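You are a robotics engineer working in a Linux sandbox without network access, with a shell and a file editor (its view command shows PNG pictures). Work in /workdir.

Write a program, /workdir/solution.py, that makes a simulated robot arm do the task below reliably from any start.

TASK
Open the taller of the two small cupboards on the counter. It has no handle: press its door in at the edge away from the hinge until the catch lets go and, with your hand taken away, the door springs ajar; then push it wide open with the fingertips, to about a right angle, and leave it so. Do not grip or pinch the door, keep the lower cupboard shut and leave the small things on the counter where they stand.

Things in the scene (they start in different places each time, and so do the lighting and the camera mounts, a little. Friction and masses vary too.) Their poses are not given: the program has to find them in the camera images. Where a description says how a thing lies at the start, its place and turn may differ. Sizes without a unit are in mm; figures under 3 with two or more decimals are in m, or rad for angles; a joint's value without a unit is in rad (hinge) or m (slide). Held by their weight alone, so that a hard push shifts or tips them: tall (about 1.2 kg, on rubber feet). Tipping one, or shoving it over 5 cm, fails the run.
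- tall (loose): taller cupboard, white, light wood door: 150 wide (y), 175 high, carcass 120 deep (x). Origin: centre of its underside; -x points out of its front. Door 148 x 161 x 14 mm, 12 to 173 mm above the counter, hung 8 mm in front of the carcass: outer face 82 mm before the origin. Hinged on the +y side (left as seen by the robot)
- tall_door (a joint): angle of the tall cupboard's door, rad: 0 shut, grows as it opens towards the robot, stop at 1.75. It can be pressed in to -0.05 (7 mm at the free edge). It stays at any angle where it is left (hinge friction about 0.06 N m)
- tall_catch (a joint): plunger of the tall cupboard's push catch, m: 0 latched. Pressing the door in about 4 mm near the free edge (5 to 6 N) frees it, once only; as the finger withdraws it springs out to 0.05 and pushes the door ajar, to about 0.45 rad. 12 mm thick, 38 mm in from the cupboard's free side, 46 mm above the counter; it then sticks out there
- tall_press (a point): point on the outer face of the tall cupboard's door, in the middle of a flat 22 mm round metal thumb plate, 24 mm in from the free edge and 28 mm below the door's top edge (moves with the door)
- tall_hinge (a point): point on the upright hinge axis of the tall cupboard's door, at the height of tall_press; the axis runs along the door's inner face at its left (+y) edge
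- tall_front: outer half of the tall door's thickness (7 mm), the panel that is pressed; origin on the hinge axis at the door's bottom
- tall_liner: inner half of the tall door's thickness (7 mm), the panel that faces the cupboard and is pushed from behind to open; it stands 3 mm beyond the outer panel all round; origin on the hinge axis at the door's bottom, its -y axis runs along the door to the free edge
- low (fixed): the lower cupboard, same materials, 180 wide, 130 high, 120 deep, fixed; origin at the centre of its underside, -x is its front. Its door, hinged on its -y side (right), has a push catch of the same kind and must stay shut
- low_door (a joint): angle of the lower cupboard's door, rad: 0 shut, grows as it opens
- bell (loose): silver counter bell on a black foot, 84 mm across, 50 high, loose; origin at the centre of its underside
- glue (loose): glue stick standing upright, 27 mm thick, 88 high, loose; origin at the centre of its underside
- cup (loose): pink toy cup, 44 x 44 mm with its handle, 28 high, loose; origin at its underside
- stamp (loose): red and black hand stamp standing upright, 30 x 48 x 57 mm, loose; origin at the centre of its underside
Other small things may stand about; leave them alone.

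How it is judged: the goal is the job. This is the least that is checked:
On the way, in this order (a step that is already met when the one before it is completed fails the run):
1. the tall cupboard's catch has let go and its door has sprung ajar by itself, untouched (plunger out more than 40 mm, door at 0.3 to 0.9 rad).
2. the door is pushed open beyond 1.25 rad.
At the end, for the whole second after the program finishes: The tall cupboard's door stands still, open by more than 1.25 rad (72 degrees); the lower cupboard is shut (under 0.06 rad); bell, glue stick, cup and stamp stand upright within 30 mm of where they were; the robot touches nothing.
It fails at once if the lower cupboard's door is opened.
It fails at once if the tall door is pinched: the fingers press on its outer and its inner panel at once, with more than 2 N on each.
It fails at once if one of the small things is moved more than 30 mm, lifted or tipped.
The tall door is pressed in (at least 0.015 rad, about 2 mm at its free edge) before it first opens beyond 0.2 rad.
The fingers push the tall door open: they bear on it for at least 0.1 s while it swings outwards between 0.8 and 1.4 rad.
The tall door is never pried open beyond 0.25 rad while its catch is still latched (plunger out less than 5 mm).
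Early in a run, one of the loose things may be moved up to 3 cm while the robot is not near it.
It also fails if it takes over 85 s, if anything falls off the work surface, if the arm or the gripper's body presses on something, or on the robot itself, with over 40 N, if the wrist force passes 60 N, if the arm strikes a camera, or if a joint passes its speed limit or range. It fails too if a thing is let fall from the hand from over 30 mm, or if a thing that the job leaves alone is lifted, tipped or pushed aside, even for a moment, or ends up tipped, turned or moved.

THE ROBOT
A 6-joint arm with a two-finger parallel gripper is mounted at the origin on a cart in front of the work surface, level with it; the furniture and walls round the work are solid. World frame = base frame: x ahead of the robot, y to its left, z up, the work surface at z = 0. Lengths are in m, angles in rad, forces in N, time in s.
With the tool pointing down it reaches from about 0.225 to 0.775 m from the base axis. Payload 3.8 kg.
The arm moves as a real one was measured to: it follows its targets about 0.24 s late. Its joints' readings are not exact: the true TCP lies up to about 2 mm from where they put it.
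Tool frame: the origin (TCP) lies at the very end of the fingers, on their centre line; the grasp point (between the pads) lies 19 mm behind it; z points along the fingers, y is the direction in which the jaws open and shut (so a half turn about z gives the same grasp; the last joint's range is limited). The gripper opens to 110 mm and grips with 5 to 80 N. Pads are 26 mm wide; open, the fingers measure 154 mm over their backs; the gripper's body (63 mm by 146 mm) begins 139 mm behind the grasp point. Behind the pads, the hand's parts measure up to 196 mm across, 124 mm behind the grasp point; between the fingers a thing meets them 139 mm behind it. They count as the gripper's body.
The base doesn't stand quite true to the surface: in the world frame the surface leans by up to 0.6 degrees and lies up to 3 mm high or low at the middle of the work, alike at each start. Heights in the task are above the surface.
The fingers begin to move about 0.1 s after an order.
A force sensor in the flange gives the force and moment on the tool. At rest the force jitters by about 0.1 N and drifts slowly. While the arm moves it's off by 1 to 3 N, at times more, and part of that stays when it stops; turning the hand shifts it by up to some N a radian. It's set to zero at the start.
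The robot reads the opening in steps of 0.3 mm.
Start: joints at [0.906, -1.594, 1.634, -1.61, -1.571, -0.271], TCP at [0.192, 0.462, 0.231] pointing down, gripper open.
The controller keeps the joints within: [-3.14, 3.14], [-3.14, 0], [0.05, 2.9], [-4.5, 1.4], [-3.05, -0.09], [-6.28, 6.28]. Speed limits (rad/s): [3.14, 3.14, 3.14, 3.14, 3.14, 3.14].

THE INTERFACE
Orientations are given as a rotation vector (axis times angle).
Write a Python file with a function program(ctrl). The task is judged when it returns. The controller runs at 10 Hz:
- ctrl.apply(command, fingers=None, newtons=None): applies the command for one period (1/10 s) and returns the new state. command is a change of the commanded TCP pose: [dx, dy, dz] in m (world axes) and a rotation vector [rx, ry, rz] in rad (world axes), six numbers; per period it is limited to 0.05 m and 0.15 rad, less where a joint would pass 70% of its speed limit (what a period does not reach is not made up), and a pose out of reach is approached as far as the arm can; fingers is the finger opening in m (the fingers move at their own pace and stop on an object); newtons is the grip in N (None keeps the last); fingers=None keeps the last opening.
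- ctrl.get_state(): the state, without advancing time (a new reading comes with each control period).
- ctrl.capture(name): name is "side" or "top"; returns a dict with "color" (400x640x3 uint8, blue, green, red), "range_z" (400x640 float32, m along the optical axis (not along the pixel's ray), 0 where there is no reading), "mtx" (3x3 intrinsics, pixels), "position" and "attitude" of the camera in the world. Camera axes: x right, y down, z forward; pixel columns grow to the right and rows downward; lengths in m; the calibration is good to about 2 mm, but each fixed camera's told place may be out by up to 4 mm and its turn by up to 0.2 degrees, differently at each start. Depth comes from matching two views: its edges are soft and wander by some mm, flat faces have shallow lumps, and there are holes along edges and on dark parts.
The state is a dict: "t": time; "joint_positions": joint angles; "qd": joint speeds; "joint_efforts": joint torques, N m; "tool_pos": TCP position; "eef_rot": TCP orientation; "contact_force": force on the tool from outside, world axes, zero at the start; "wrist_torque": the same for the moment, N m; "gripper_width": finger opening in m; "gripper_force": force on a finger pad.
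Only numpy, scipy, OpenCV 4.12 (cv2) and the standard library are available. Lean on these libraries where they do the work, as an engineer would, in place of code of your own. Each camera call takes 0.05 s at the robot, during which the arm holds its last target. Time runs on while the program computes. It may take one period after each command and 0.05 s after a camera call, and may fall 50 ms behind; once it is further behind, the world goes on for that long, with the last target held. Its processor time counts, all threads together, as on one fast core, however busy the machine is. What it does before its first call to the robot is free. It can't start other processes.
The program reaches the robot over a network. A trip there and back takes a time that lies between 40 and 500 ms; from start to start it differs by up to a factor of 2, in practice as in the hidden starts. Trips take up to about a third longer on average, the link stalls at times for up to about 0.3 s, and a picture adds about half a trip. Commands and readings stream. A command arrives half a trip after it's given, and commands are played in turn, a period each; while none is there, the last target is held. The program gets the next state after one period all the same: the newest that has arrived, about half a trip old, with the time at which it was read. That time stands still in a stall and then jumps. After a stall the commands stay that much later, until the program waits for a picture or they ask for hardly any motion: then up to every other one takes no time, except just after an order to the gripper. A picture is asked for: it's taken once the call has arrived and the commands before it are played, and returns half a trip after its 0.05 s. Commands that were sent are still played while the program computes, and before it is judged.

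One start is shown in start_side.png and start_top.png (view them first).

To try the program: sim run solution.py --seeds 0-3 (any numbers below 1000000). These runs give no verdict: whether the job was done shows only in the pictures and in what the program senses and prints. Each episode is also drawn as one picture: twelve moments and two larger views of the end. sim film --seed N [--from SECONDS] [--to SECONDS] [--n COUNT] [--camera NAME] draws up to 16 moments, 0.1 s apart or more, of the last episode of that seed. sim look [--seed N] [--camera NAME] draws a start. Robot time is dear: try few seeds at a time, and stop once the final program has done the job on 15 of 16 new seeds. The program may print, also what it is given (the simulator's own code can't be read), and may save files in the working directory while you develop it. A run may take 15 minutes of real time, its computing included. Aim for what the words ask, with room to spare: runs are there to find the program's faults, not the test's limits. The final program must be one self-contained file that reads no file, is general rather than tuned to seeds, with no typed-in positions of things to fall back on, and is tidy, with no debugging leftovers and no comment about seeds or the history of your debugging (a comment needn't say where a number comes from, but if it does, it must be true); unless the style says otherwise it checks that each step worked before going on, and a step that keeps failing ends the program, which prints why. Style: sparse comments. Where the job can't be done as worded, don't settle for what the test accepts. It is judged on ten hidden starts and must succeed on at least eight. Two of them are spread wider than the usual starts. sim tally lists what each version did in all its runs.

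View /workdir/start_side.png

View /workdir/start_top.png

```bash
cd /workdir; ls -la; sim --help; sim run --help; sim look --help; sim film --help; nproc; python3 -c "import matplotlib; print(1)"
```

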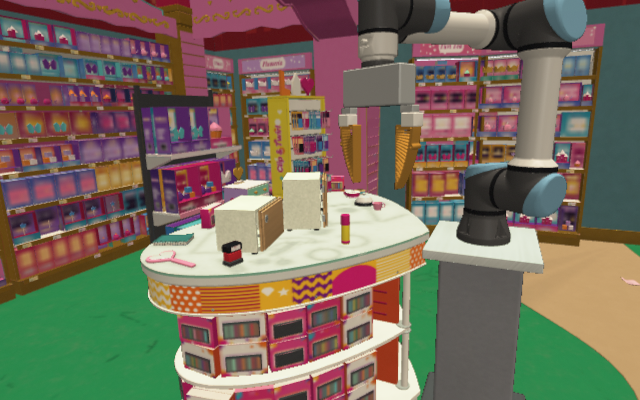

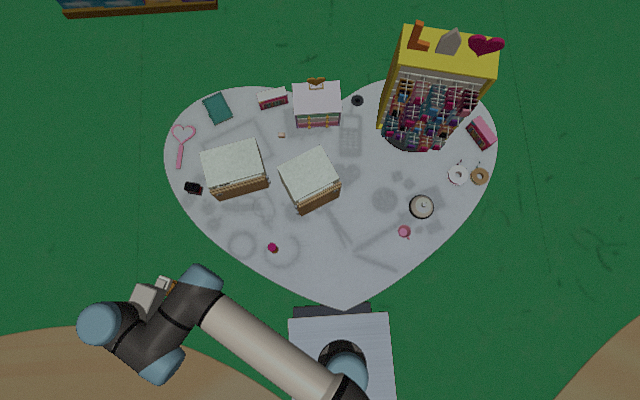

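```text
total 808
drwxr-xr-x  3 agent agent   4096 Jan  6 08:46 .
drwxr-xr-x 23 root  root    4096 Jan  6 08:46 ..
drwxr-xr-x  2 agent agent   4096 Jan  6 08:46 pics
-rw-r--r--  1 agent agent 361563 Jan  1  1970 start_side.png
-rw-r--r--  1 agent agent 446991 Jan  1  1970 start_top.png
usage: sim [-h] {run,look,film,tally} ...

positional arguments:
  {run,look,film,tally}

options:
  -h, --help            show this help message and exit
usage: sim run [-h] [--seeds SEEDS] [--film] program

positional arguments:
  program

options:
  -h, --help     show this help message and exit
  --seeds SEEDS
  --film
usage: sim look [-h] [--seed SEED] [--camera CAMERA]

options:
  -h, --help       show this help message and exit
  --seed SEED
  --camera CAMERA
usage: sim film [-h] [--seed SEED] [--from START] [--to STOP] [--n N]
                [--camera CAMERA]

options:
  -h, --help       show this help message and exit
  --seed SEED
  --from START
  --to STOP
  --n N
  --camera CAMERA
4
Traceback (most recent call last):
  File "<string>", line 1, in <module>
    import matplotlib; print(1)
    ^^^^^^^^^^^^^^^^^
ModuleNotFoundError: No module named 'matplotlib'
```

```bash
cd /workdir; mkdir -p data; cat > grab.py <<'E'
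import numpy as np, pickle, time, os
def program(ctrl):
    s=ctrl.get_state()
    d={'s':s}
    for n in ('top','side'):
        d[n]=[ctrl.capture(n) for _ in range(3)]
    print(s, ctrl.get_state()['t'])
    for n in ('top','side'):
        c=d[n][0]; print(n,c['mtx'],c['position'],c['attitude'])
    k=len(os.listdir('data'))
    pickle.dump(d,open('data/g%d_%d.pkl'%(k,os.getpid()),'wb'))
E
time sim run grab.py --seeds 0-7; ls data pics
```

```text
seed 0: ran (3.49 s)
  peaks (forces smoothed over 0.04 s; joint_speed as a share of its limit): {'wrist_N': 0.05, 'joint_speed': 0.0}
  printed:
    {'t': 0.0, 'joint_positions': array([ 0.905676, -1.594308,  1.633848, -1.610292, -1.5708  , -0.271368]), 'qd': array([ 5.71409165e-04, -7.01633973e-05, -6.72207145e-04, -8.56933002e-04,
           -6.06308370e-04, -3.67177628e-04]), 'joint_efforts': array([ 1.79852486e-02, -2.30341829e+01, -2.45797598e+01, -2.86501754e+00,
            6.11840463e-03,  1.40152415e-02]), 'tool_pos': array([0.19183902, 0.46170961, 0.23108246]), 'eef_rot': array([ 1.74397677e+00, -2.61302354e+00,  2.71963060e-05]), 'contact_force': array([0., 0., 0.]), 'wrist_torque': array([-8.19186494e-05, -1.15262157e-03,  6.97232773e-04]), 'gripper_force': 0.0, 'gripper_width': 0.11046600000000001} 2.0917
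    top [[435.37435173   0.         315.28834135]
     [  0.         435.37435173 196.81139621]
     [  0.           0.           1.        ]] [0.23448215 0.07454912 1.3946046 ] [-2.11089161  2.11502166 -0.2351023 ]
    side [[387.92414353   0.         320.7134633 ]
     [  0.         387.92414353 196.18477954]
     [  0.           0.           1.        ]] [-0.04453331  1.22847427  0.38053347] [-0.45798079  2.19655016 -1.78520479]
seed 1: ran (4.14 s)
  peaks (forces smoothed over 0.04 s; joint_speed as a share of its limit): {'wrist_N': 0.05, 'joint_speed': 0.0}
  printed:
    {'t': 0.0, 'joint_positions': array([ 0.9057  , -1.594284,  1.6338  , -1.610316, -1.570788, -0.271284]), 'qd': array([-3.37482877e-05,  3.56430402e-04, -5.43137493e-04, -5.29142298e-04,
            1.07765592e-03,  3.96392105e-04]), 'joint_efforts': array([  0.02560235, -23.08024351, -24.56237492,  -2.85980112,
             0.04493348,   0.03267507]), 'tool_pos': array([0.19184135, 0.46173795, 0.2310969 ]), 'eef_rot': array([-1.74392062e+00,  2.61310919e+00,  1.42268538e-05]), 'contact_force': array([0., 0., 0.]), 'wrist_torque': array([0.01335954, 0.00890585, 0.00503402]), 'gripper_force': 0.0, 'gripper_width': 0.11046600000000001} 2.7
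    top [[435.37435173   0.         315.28834135]
     [  0.         435.37435173 196.81139621]
     [  0.           0.           1.        ]] [0.23672989 0.06308273 1.39179082] [-2.10947471  2.14766039 -0.2155547 ]
    side [[387.92414353   0.         320.7134633 ]
     [  0.         387.92414353 196.18477954]
     [  0.           0.           1.        ]] [-0.0269904   1.23384114  0.40344459] [-0.45265016  2.23267327 -1.77377275]
seed 2: ran (3.34 s)
  peaks (forces smoothed over 0.04 s; joint_speed as a share of its limit): {'wrist_N': 0.05, 'joint_speed': 0.0}
  printed:
    {'t': 0.0, 'joint_positions': array([ 0.905748, -1.594284,  1.633824, -1.610292, -1.570824, -0.27126 ]), 'qd': array([-0.00014288, -0.00018994,  0.00076064, -0.00017698,  0.00065363,
           -0.00101065]), 'joint_efforts': array([ 1.81114339e-02, -2.31112060e+01, -2.45811325e+01, -2.86571778e+00,
            9.30564288e-03, -2.53371423e-02]), 'tool_pos': array([0.19181852, 0.46172639, 0.2310827 ]), 'eef_rot': array([ 1.74393389e+00, -2.61306116e+00,  6.30196603e-05]), 'contact_force': array([0., 0., 0.]), 'wrist_torque': array([-0.00020508,  0.00194085,  0.00146358]), 'gripper_force': 0.0, 'gripper_width': 0.11046600000000001} 1.95
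    top [[435.37435173   0.         315.28834135]
     [  0.         435.37435173 196.81139621]
     [  0.           0.           1.        ]] [0.2212676  0.05670918 1.41848357] [-2.08782175  2.13899877 -0.22183493]
    side [[387.92414353   0.         320.7134633 ]
     [  0.         387.92414353 196.18477954]
     [  0.           0.           1.        ]] [-0.02246838  1.22751812  0.39822069] [-0.45782148  2.20124052 -1.76676552]
seed 3: ran (4.31 s)
  peaks (forces smoothed over 0.04 s; joint_speed as a share of its limit): {'wrist_N': 0.05, 'joint_speed': 0.0}
  printed:
    {'t': 0.0, 'joint_positions': array([ 0.905712, -1.594296,  1.6338  , -1.610292, -1.570752, -0.271296]), 'qd': array([-2.86994157e-04,  6.39405821e-04,  2.99917621e-04, -2.78119325e-06,
           -4.95057752e-05, -8.05142642e-04]), 'joint_efforts': array([-1.12874930e-02, -2.31632259e+01, -2.45890458e+01, -2.82631035e+00,
            2.58810195e-02, -5.07221588e-03]), 'tool_pos': array([0.19182058, 0.46174074, 0.23110028]), 'eef_rot': array([ 1.74394041e+00, -2.61307093e+00, -6.20744218e-05]), 'contact_force': array([0., 0., 0.]), 'wrist_torque': array([-0.01051722,  0.00164729,  0.00801754]), 'gripper_force': 0.0, 'gripper_width': 0.11046600000000001} 2.8583
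    top [[435.37435173   0.         315.28834135]
     [  0.         435.37435173 196.81139621]
     [  0.           0.           1.        ]] [0.23674729 0.05612451 1.41381546] [-2.10672088  2.13270498 -0.2098632 ]
    side [[387.92414353   0.         320.7134633 ]
     [  0.         387.92414353 196.18477954]
     [  0.           0.           1.        ]] [-0.04486461  1.22414184  0.39460847] [-0.53255337  2.21008995 -1.78109222]
seed 4: ran (3.13 s)
  peaks (forces smoothed over 0.04 s; joint_speed as a share of its limit): {'wrist_N': 0.05, 'joint_speed': 0.0}
  printed:
    {'t': 0.0, 'joint_positions': array([ 0.905712, -1.594284,  1.633812, -1.610268, -1.570788, -0.271308]), 'qd': array([ 3.81613487e-05,  4.09391302e-04, -4.47642242e-05, -8.83341308e-04,
           -2.80533495e-04, -1.59013591e-04]), 'joint_efforts': array([ 1.19856637e-02, -2.31384596e+01, -2.45892031e+01, -2.85178831e+00,
           -2.21075888e-02, -1.92565063e-02]), 'tool_pos': array([0.19182306, 0.46172399, 0.2310862 ]), 'eef_rot': array([ 1.74393700e+00, -2.61303187e+00,  1.51696453e-05]), 'contact_force': array([0., 0., 0.]), 'wrist_torque': array([ 0.00186567, -0.00348943,  0.01632882]), 'gripper_force': 0.0, 'gripper_width': 0.11046600000000001} 1.7417
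    top [[435.37435173   0.         315.28834135]
     [  0.         435.37435173 196.81139621]
     [  0.           0.           1.        ]] [0.23820223 0.06255203 1.38919421] [-2.03560129  2.18330997 -0.2372891 ]
    side [[387.92414353   0.         320.7134633 ]
     [  0.         387.92414353 196.18477954]
     [  0.           0.           1.        ]] [-0.03693193  1.23581888  0.40450311] [-0.51511697  2.20537691 -1.79807348]
seed 5: ran (3.61 s)
  peaks (forces smoothed over 0.04 s; joint_speed as a share of its limit): {'wrist_N': 0.05, 'joint_speed': 0.0}
  printed:
    {'t': 0.0, 'joint_positions': array([ 0.905724, -1.59432 ,  1.633812, -1.61034 , -1.570776, -0.271344]), 'qd': array([ 0.0003716 ,  0.00112574, -0.00022249, -0.00127378,  0.00039308,
           -0.00038094]), 'joint_efforts': array([ 1.54600880e-02, -2.32028374e+01, -2.46243854e+01, -2.83559864e+00,
           -3.15351096e-02,  1.63181308e-02]), 'tool_pos': array([0.19182795, 0.46174623, 0.23111074]), 'eef_rot': array([-1.74400713e+00,  2.61300113e+00,  5.56518854e-05]), 'contact_force': array([0., 0., 0.]), 'wrist_torque': array([-0.01571471, -0.00552704, -0.00134068]), 'gripper_force': 0.0, 'gripper_width': 0.11046600000000001} 2.2
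    top [[435.37435173   0.         315.28834135]
     [  0.         435.37435173 196.81139621]
     [  0.           0.           1.        ]] [0.21098416 0.06270494 1.42002507] [-2.07058444  2.14438193 -0.24196531]
    side [[387.92414353   0.         320.7134633 ]
     [  0.         387.92414353 196.18477954]
     [  0.           0.           1.        ]] [-0.01394095  1.22455253  0.38726803] [-0.44525264  2.21774924 -1.77099329]
seed 6: ran (4.3 s)
  peaks (forces smoothed over 0.04 s; joint_speed as a share of its limit): {'wrist_N': 0.05, 'joint_speed': 0.0}
  printed:
    {'t': 0.0, 'joint_positions': array([ 0.905676, -1.59432 ,  1.633812, -1.610304, -1.570836, -0.271272]), 'qd': array([-3.39275621e-04,  9.56657899e-04,  2.68617746e-04, -9.52437998e-04,
           -1.56983651e-04, -9.37270614e-05]), 'joint_efforts': array([ 1.06314116e-03, -2.31421670e+01, -2.45834565e+01, -2.81887124e+00,
            4.29221021e-02,  1.56717390e-02]), 'tool_pos': array([0.19185864, 0.46171471, 0.23110714]), 'eef_rot': array([-1.74385895e+00,  2.61311865e+00, -5.15300966e-05]), 'contact_force': array([0., 0., 0.]), 'wrist_torque': array([ 0.0019437 , -0.01051653,  0.00725154]), 'gripper_force': 0.0, 'gripper_width': 0.11046600000000001} 2.85
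    top [[435.37435173   0.         315.28834135]
     [  0.         435.37435173 196.81139621]
     [  0.           0.           1.        ]] [0.21975486 0.04424729 1.41593737] [-2.17997954  2.05400687 -0.22310893]
    side [[387.92414353   0.         320.7134633 ]
     [  0.         387.92414353 196.18477954]
     [  0.           0.           1.        ]] [-0.04106078  1.22094338  0.40440931] [-0.49298195  2.21886366 -1.76180137]
seed 7: ran (3.21 s)
  peaks (forces smoothed over 0.04 s; joint_speed as a share of its limit): {'wrist_N': 0.05, 'joint_speed': 0.0}
  printed:
    {'t': 0.0, 'joint_positions': array([ 0.905688, -1.594284,  1.6338  , -1.610352, -1.570788, -0.271332]), 'qd': array([-0.00021516,  0.00023522,  0.00025039, -0.00041391,  0.000849  ,
           -0.00087302]), 'joint_efforts': array([ 1.10735899e-02, -2.31025643e+01, -2.46119269e+01, -2.78537284e+00,
           -1.76089630e-02, -4.88837320e-02]), 'tool_pos': array([0.19185447, 0.46174531, 0.2311005 ]), 'eef_rot': array([-1.74394867e+00,  2.61304935e+00,  3.18632298e-05]), 'contact_force': array([0., 0., 0.]), 'wrist_torque': array([ 0.01239294, -0.00431966, -0.01144245]), 'gripper_force': 0.0, 'gripper_width': 0.11046600000000001} 1.825
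    top [[435.37435173   0.         315.28834135]
     [  0.         435.37435173 196.81139621]
     [  0.           0.           1.        ]] [0.2379519  0.07433158 1.38678787] [-2.12274402  2.14807842 -0.24462074]
    side [[387.92414353   0.         320.7134633 ]
     [  0.         387.92414353 196.18477954]
     [  0.           0.           1.        ]] [-0.04266259  1.20801981  0.37301185] [-0.51141218  2.1911104  -1.80440702]
8 run
data:
g0_880.pkl
g1_878.pkl
g2_879.pkl
g3_881.pkl
g4_921.pkl
g5_924.pkl
g6_930.pkl
g7_927.pkl

pics:

real	0m16.052s
user	0m0.027s
sys	0m0.004s
```

```bash
cd /workdir; cat > viz.py <<'E'
import numpy as np, cv2, pickle, glob
from scipy.spatial.transform import Rotation as R
def cloud(c):
    z=c['range_z'];K=c['mtx'];v,u=np.indices(z.shape)
    p=np.dstack([(u-K[0,2])/K[0,0]*z,(v-K[1,2])/K[1,1]*z,z])
    return p@R.from_rotvec(c['attitude']).as_matrix().T+c['position'], z>0
if __name__=='__main__':
  fs=sorted(glob.glob('data/g*'))
  ims=[];hs=[]
  for f in fs:
    d=pickle.load(open(f,'rb'))
    ims.append(cv2.resize(d['top'][0]['color'][50:320,150:510],None,fx=1.4,fy=1.4,interpolation=cv2.INTER_CUBIC))
  cv2.imwrite('pics/tops.png',np.vstack([np.hstack(ims[i:i+4]) for i in (0,4)]))
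  d=pickle.load(open(fs[0],'rb'))
  rows=[]
  for n,sl in (('top',np.s_[110:260,180:400]),('side',np.s_[140:290,180:400])):
    c=d[n][0];P,ok=cloud(c)
    h=cv2.applyColorMap(np.clip((P[...,2]+.02)/.22*255,0,255).astype('u1'),cv2.COLORMAP_TURBO);h[~ok]=0
    rows.append(np.hstack([cv2.resize(x[sl],None,fx=4,fy=4,interpolation=cv2.INTER_NEAREST) for x in (c['color'],h)]))
  cv2.imwrite('pics/z.png',np.vstack(rows))
E
python3 viz.py
```

View /workdir/pics/tops.png

View /workdir/pics/z.png

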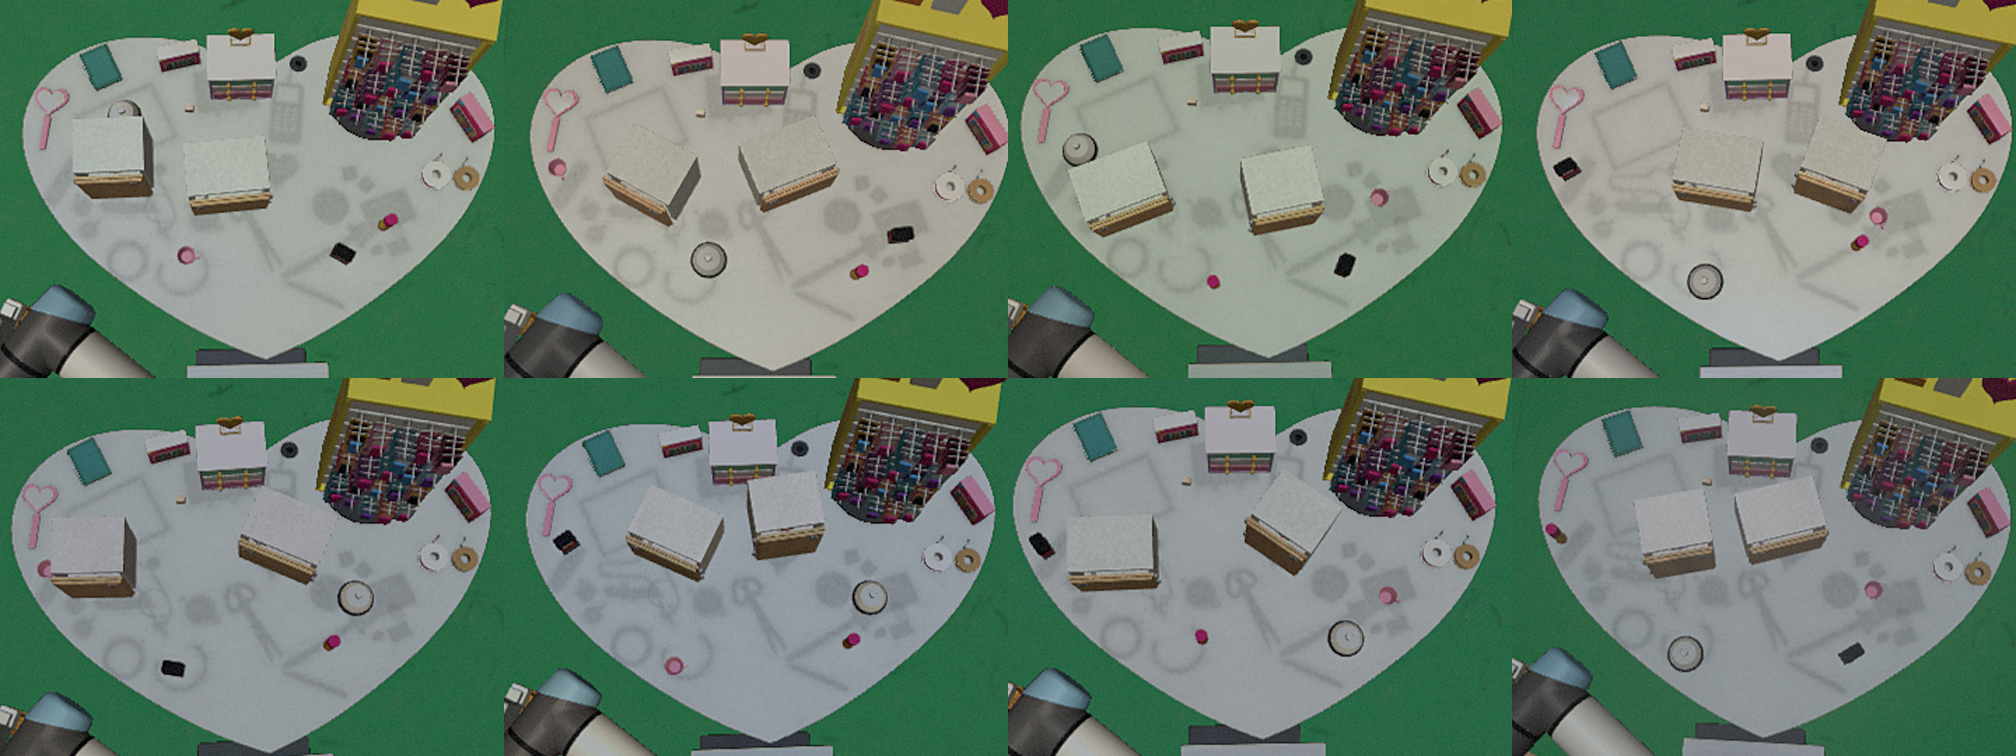

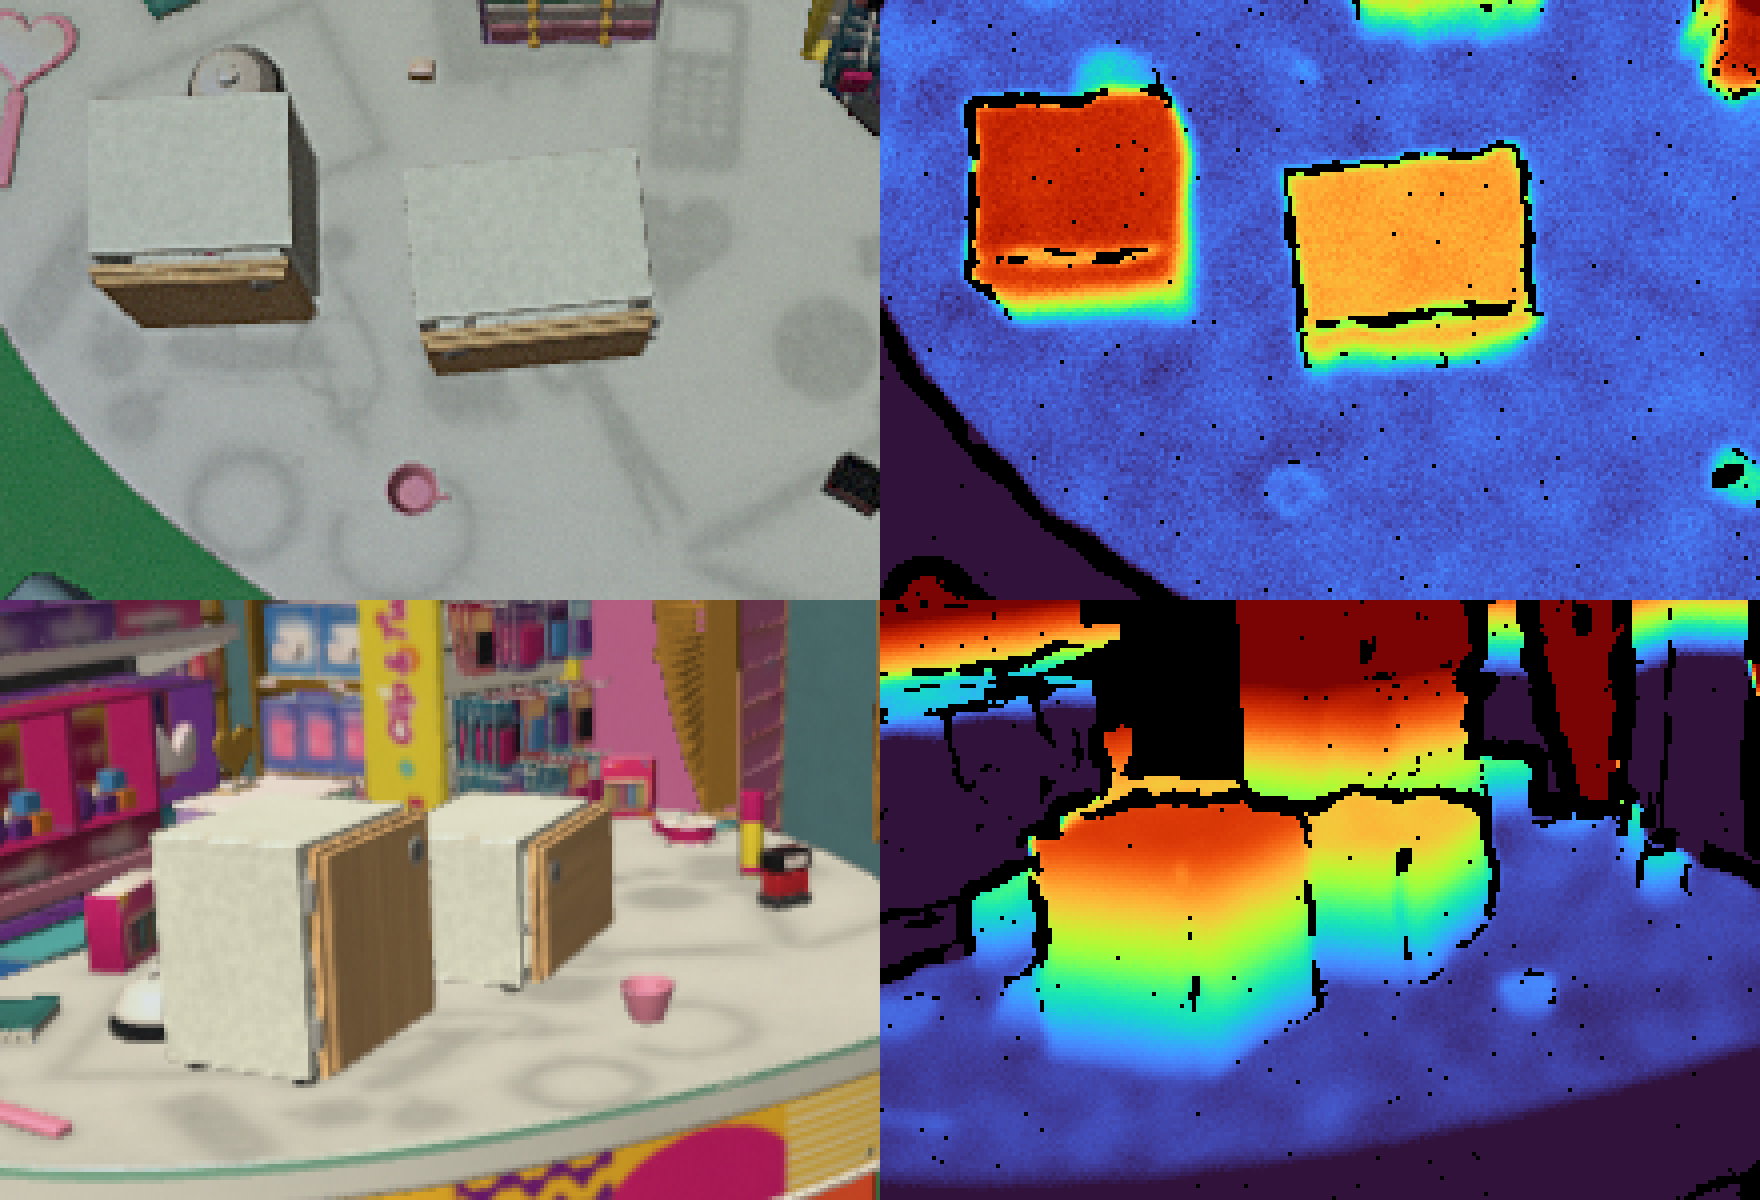

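```bash
cd /workdir; cat > v2.py <<'E'
from viz import *
fs=sorted(glob.glob('data/g*'))
ims=[]
for f in fs:
    d=pickle.load(open(f,'rb'))
    H=np.full((250,300),-1.)
    for n in ('top','side'):
      c=d[n][0];P,ok=cloud(c);p=P[ok]
      i=((1.0-p[:,0])/.004).astype(int);j=((.6-p[:,1])/.004).astype(int)
      m=(i>=0)&(i<250)&(j>=0)&(j<300)
      np.maximum.at(H,(i[m],j[m]),p[m,2])
    h=cv2.applyColorMap(np.clip((H+.02)/.52*255,0,255).astype('u1'),cv2.COLORMAP_TURBO);h[H<-.05]=0
    h=cv2.resize(h,None,fx=1.6,fy=1.6,interpolation=cv2.INTER_NEAREST)
    for k in range(0,480,40): h[:,k]=h[:,k]//2+100
    for k in range(0,400,40): h[k]=h[k]//2+100
    ims.append(h)
cv2.imwrite('pics/hm.png',np.vstack([np.hstack(ims[i:i+4]) for i in (0,4)]))
d=pickle.load(open(fs[0],'rb'))
print([np.abs(d['top'][0]['range_z']-d['top'][k]['range_z'])[150:250,250:400].mean() for k in (1,2)])
a=cv2.resize(d['side'][0]['color'][0:210,310:450],None,fx=5,fy=5,interpolation=cv2.INTER_CUBIC)
d=pickle.load(open(fs[3],'rb'))
b=cv2.resize(d['top'][0]['color'][60:270,300:440],None,fx=5,fy=5,interpolation=cv2.INTER_CUBIC)
cv2.imwrite('pics/f.png',np.hstack([a,b]))
E
python3 v2.py
```

View /workdir/pics/hm.png

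View /workdir/pics/f.png

```text
[np.float32(0.040391307), np.float32(0.040094182)]
```

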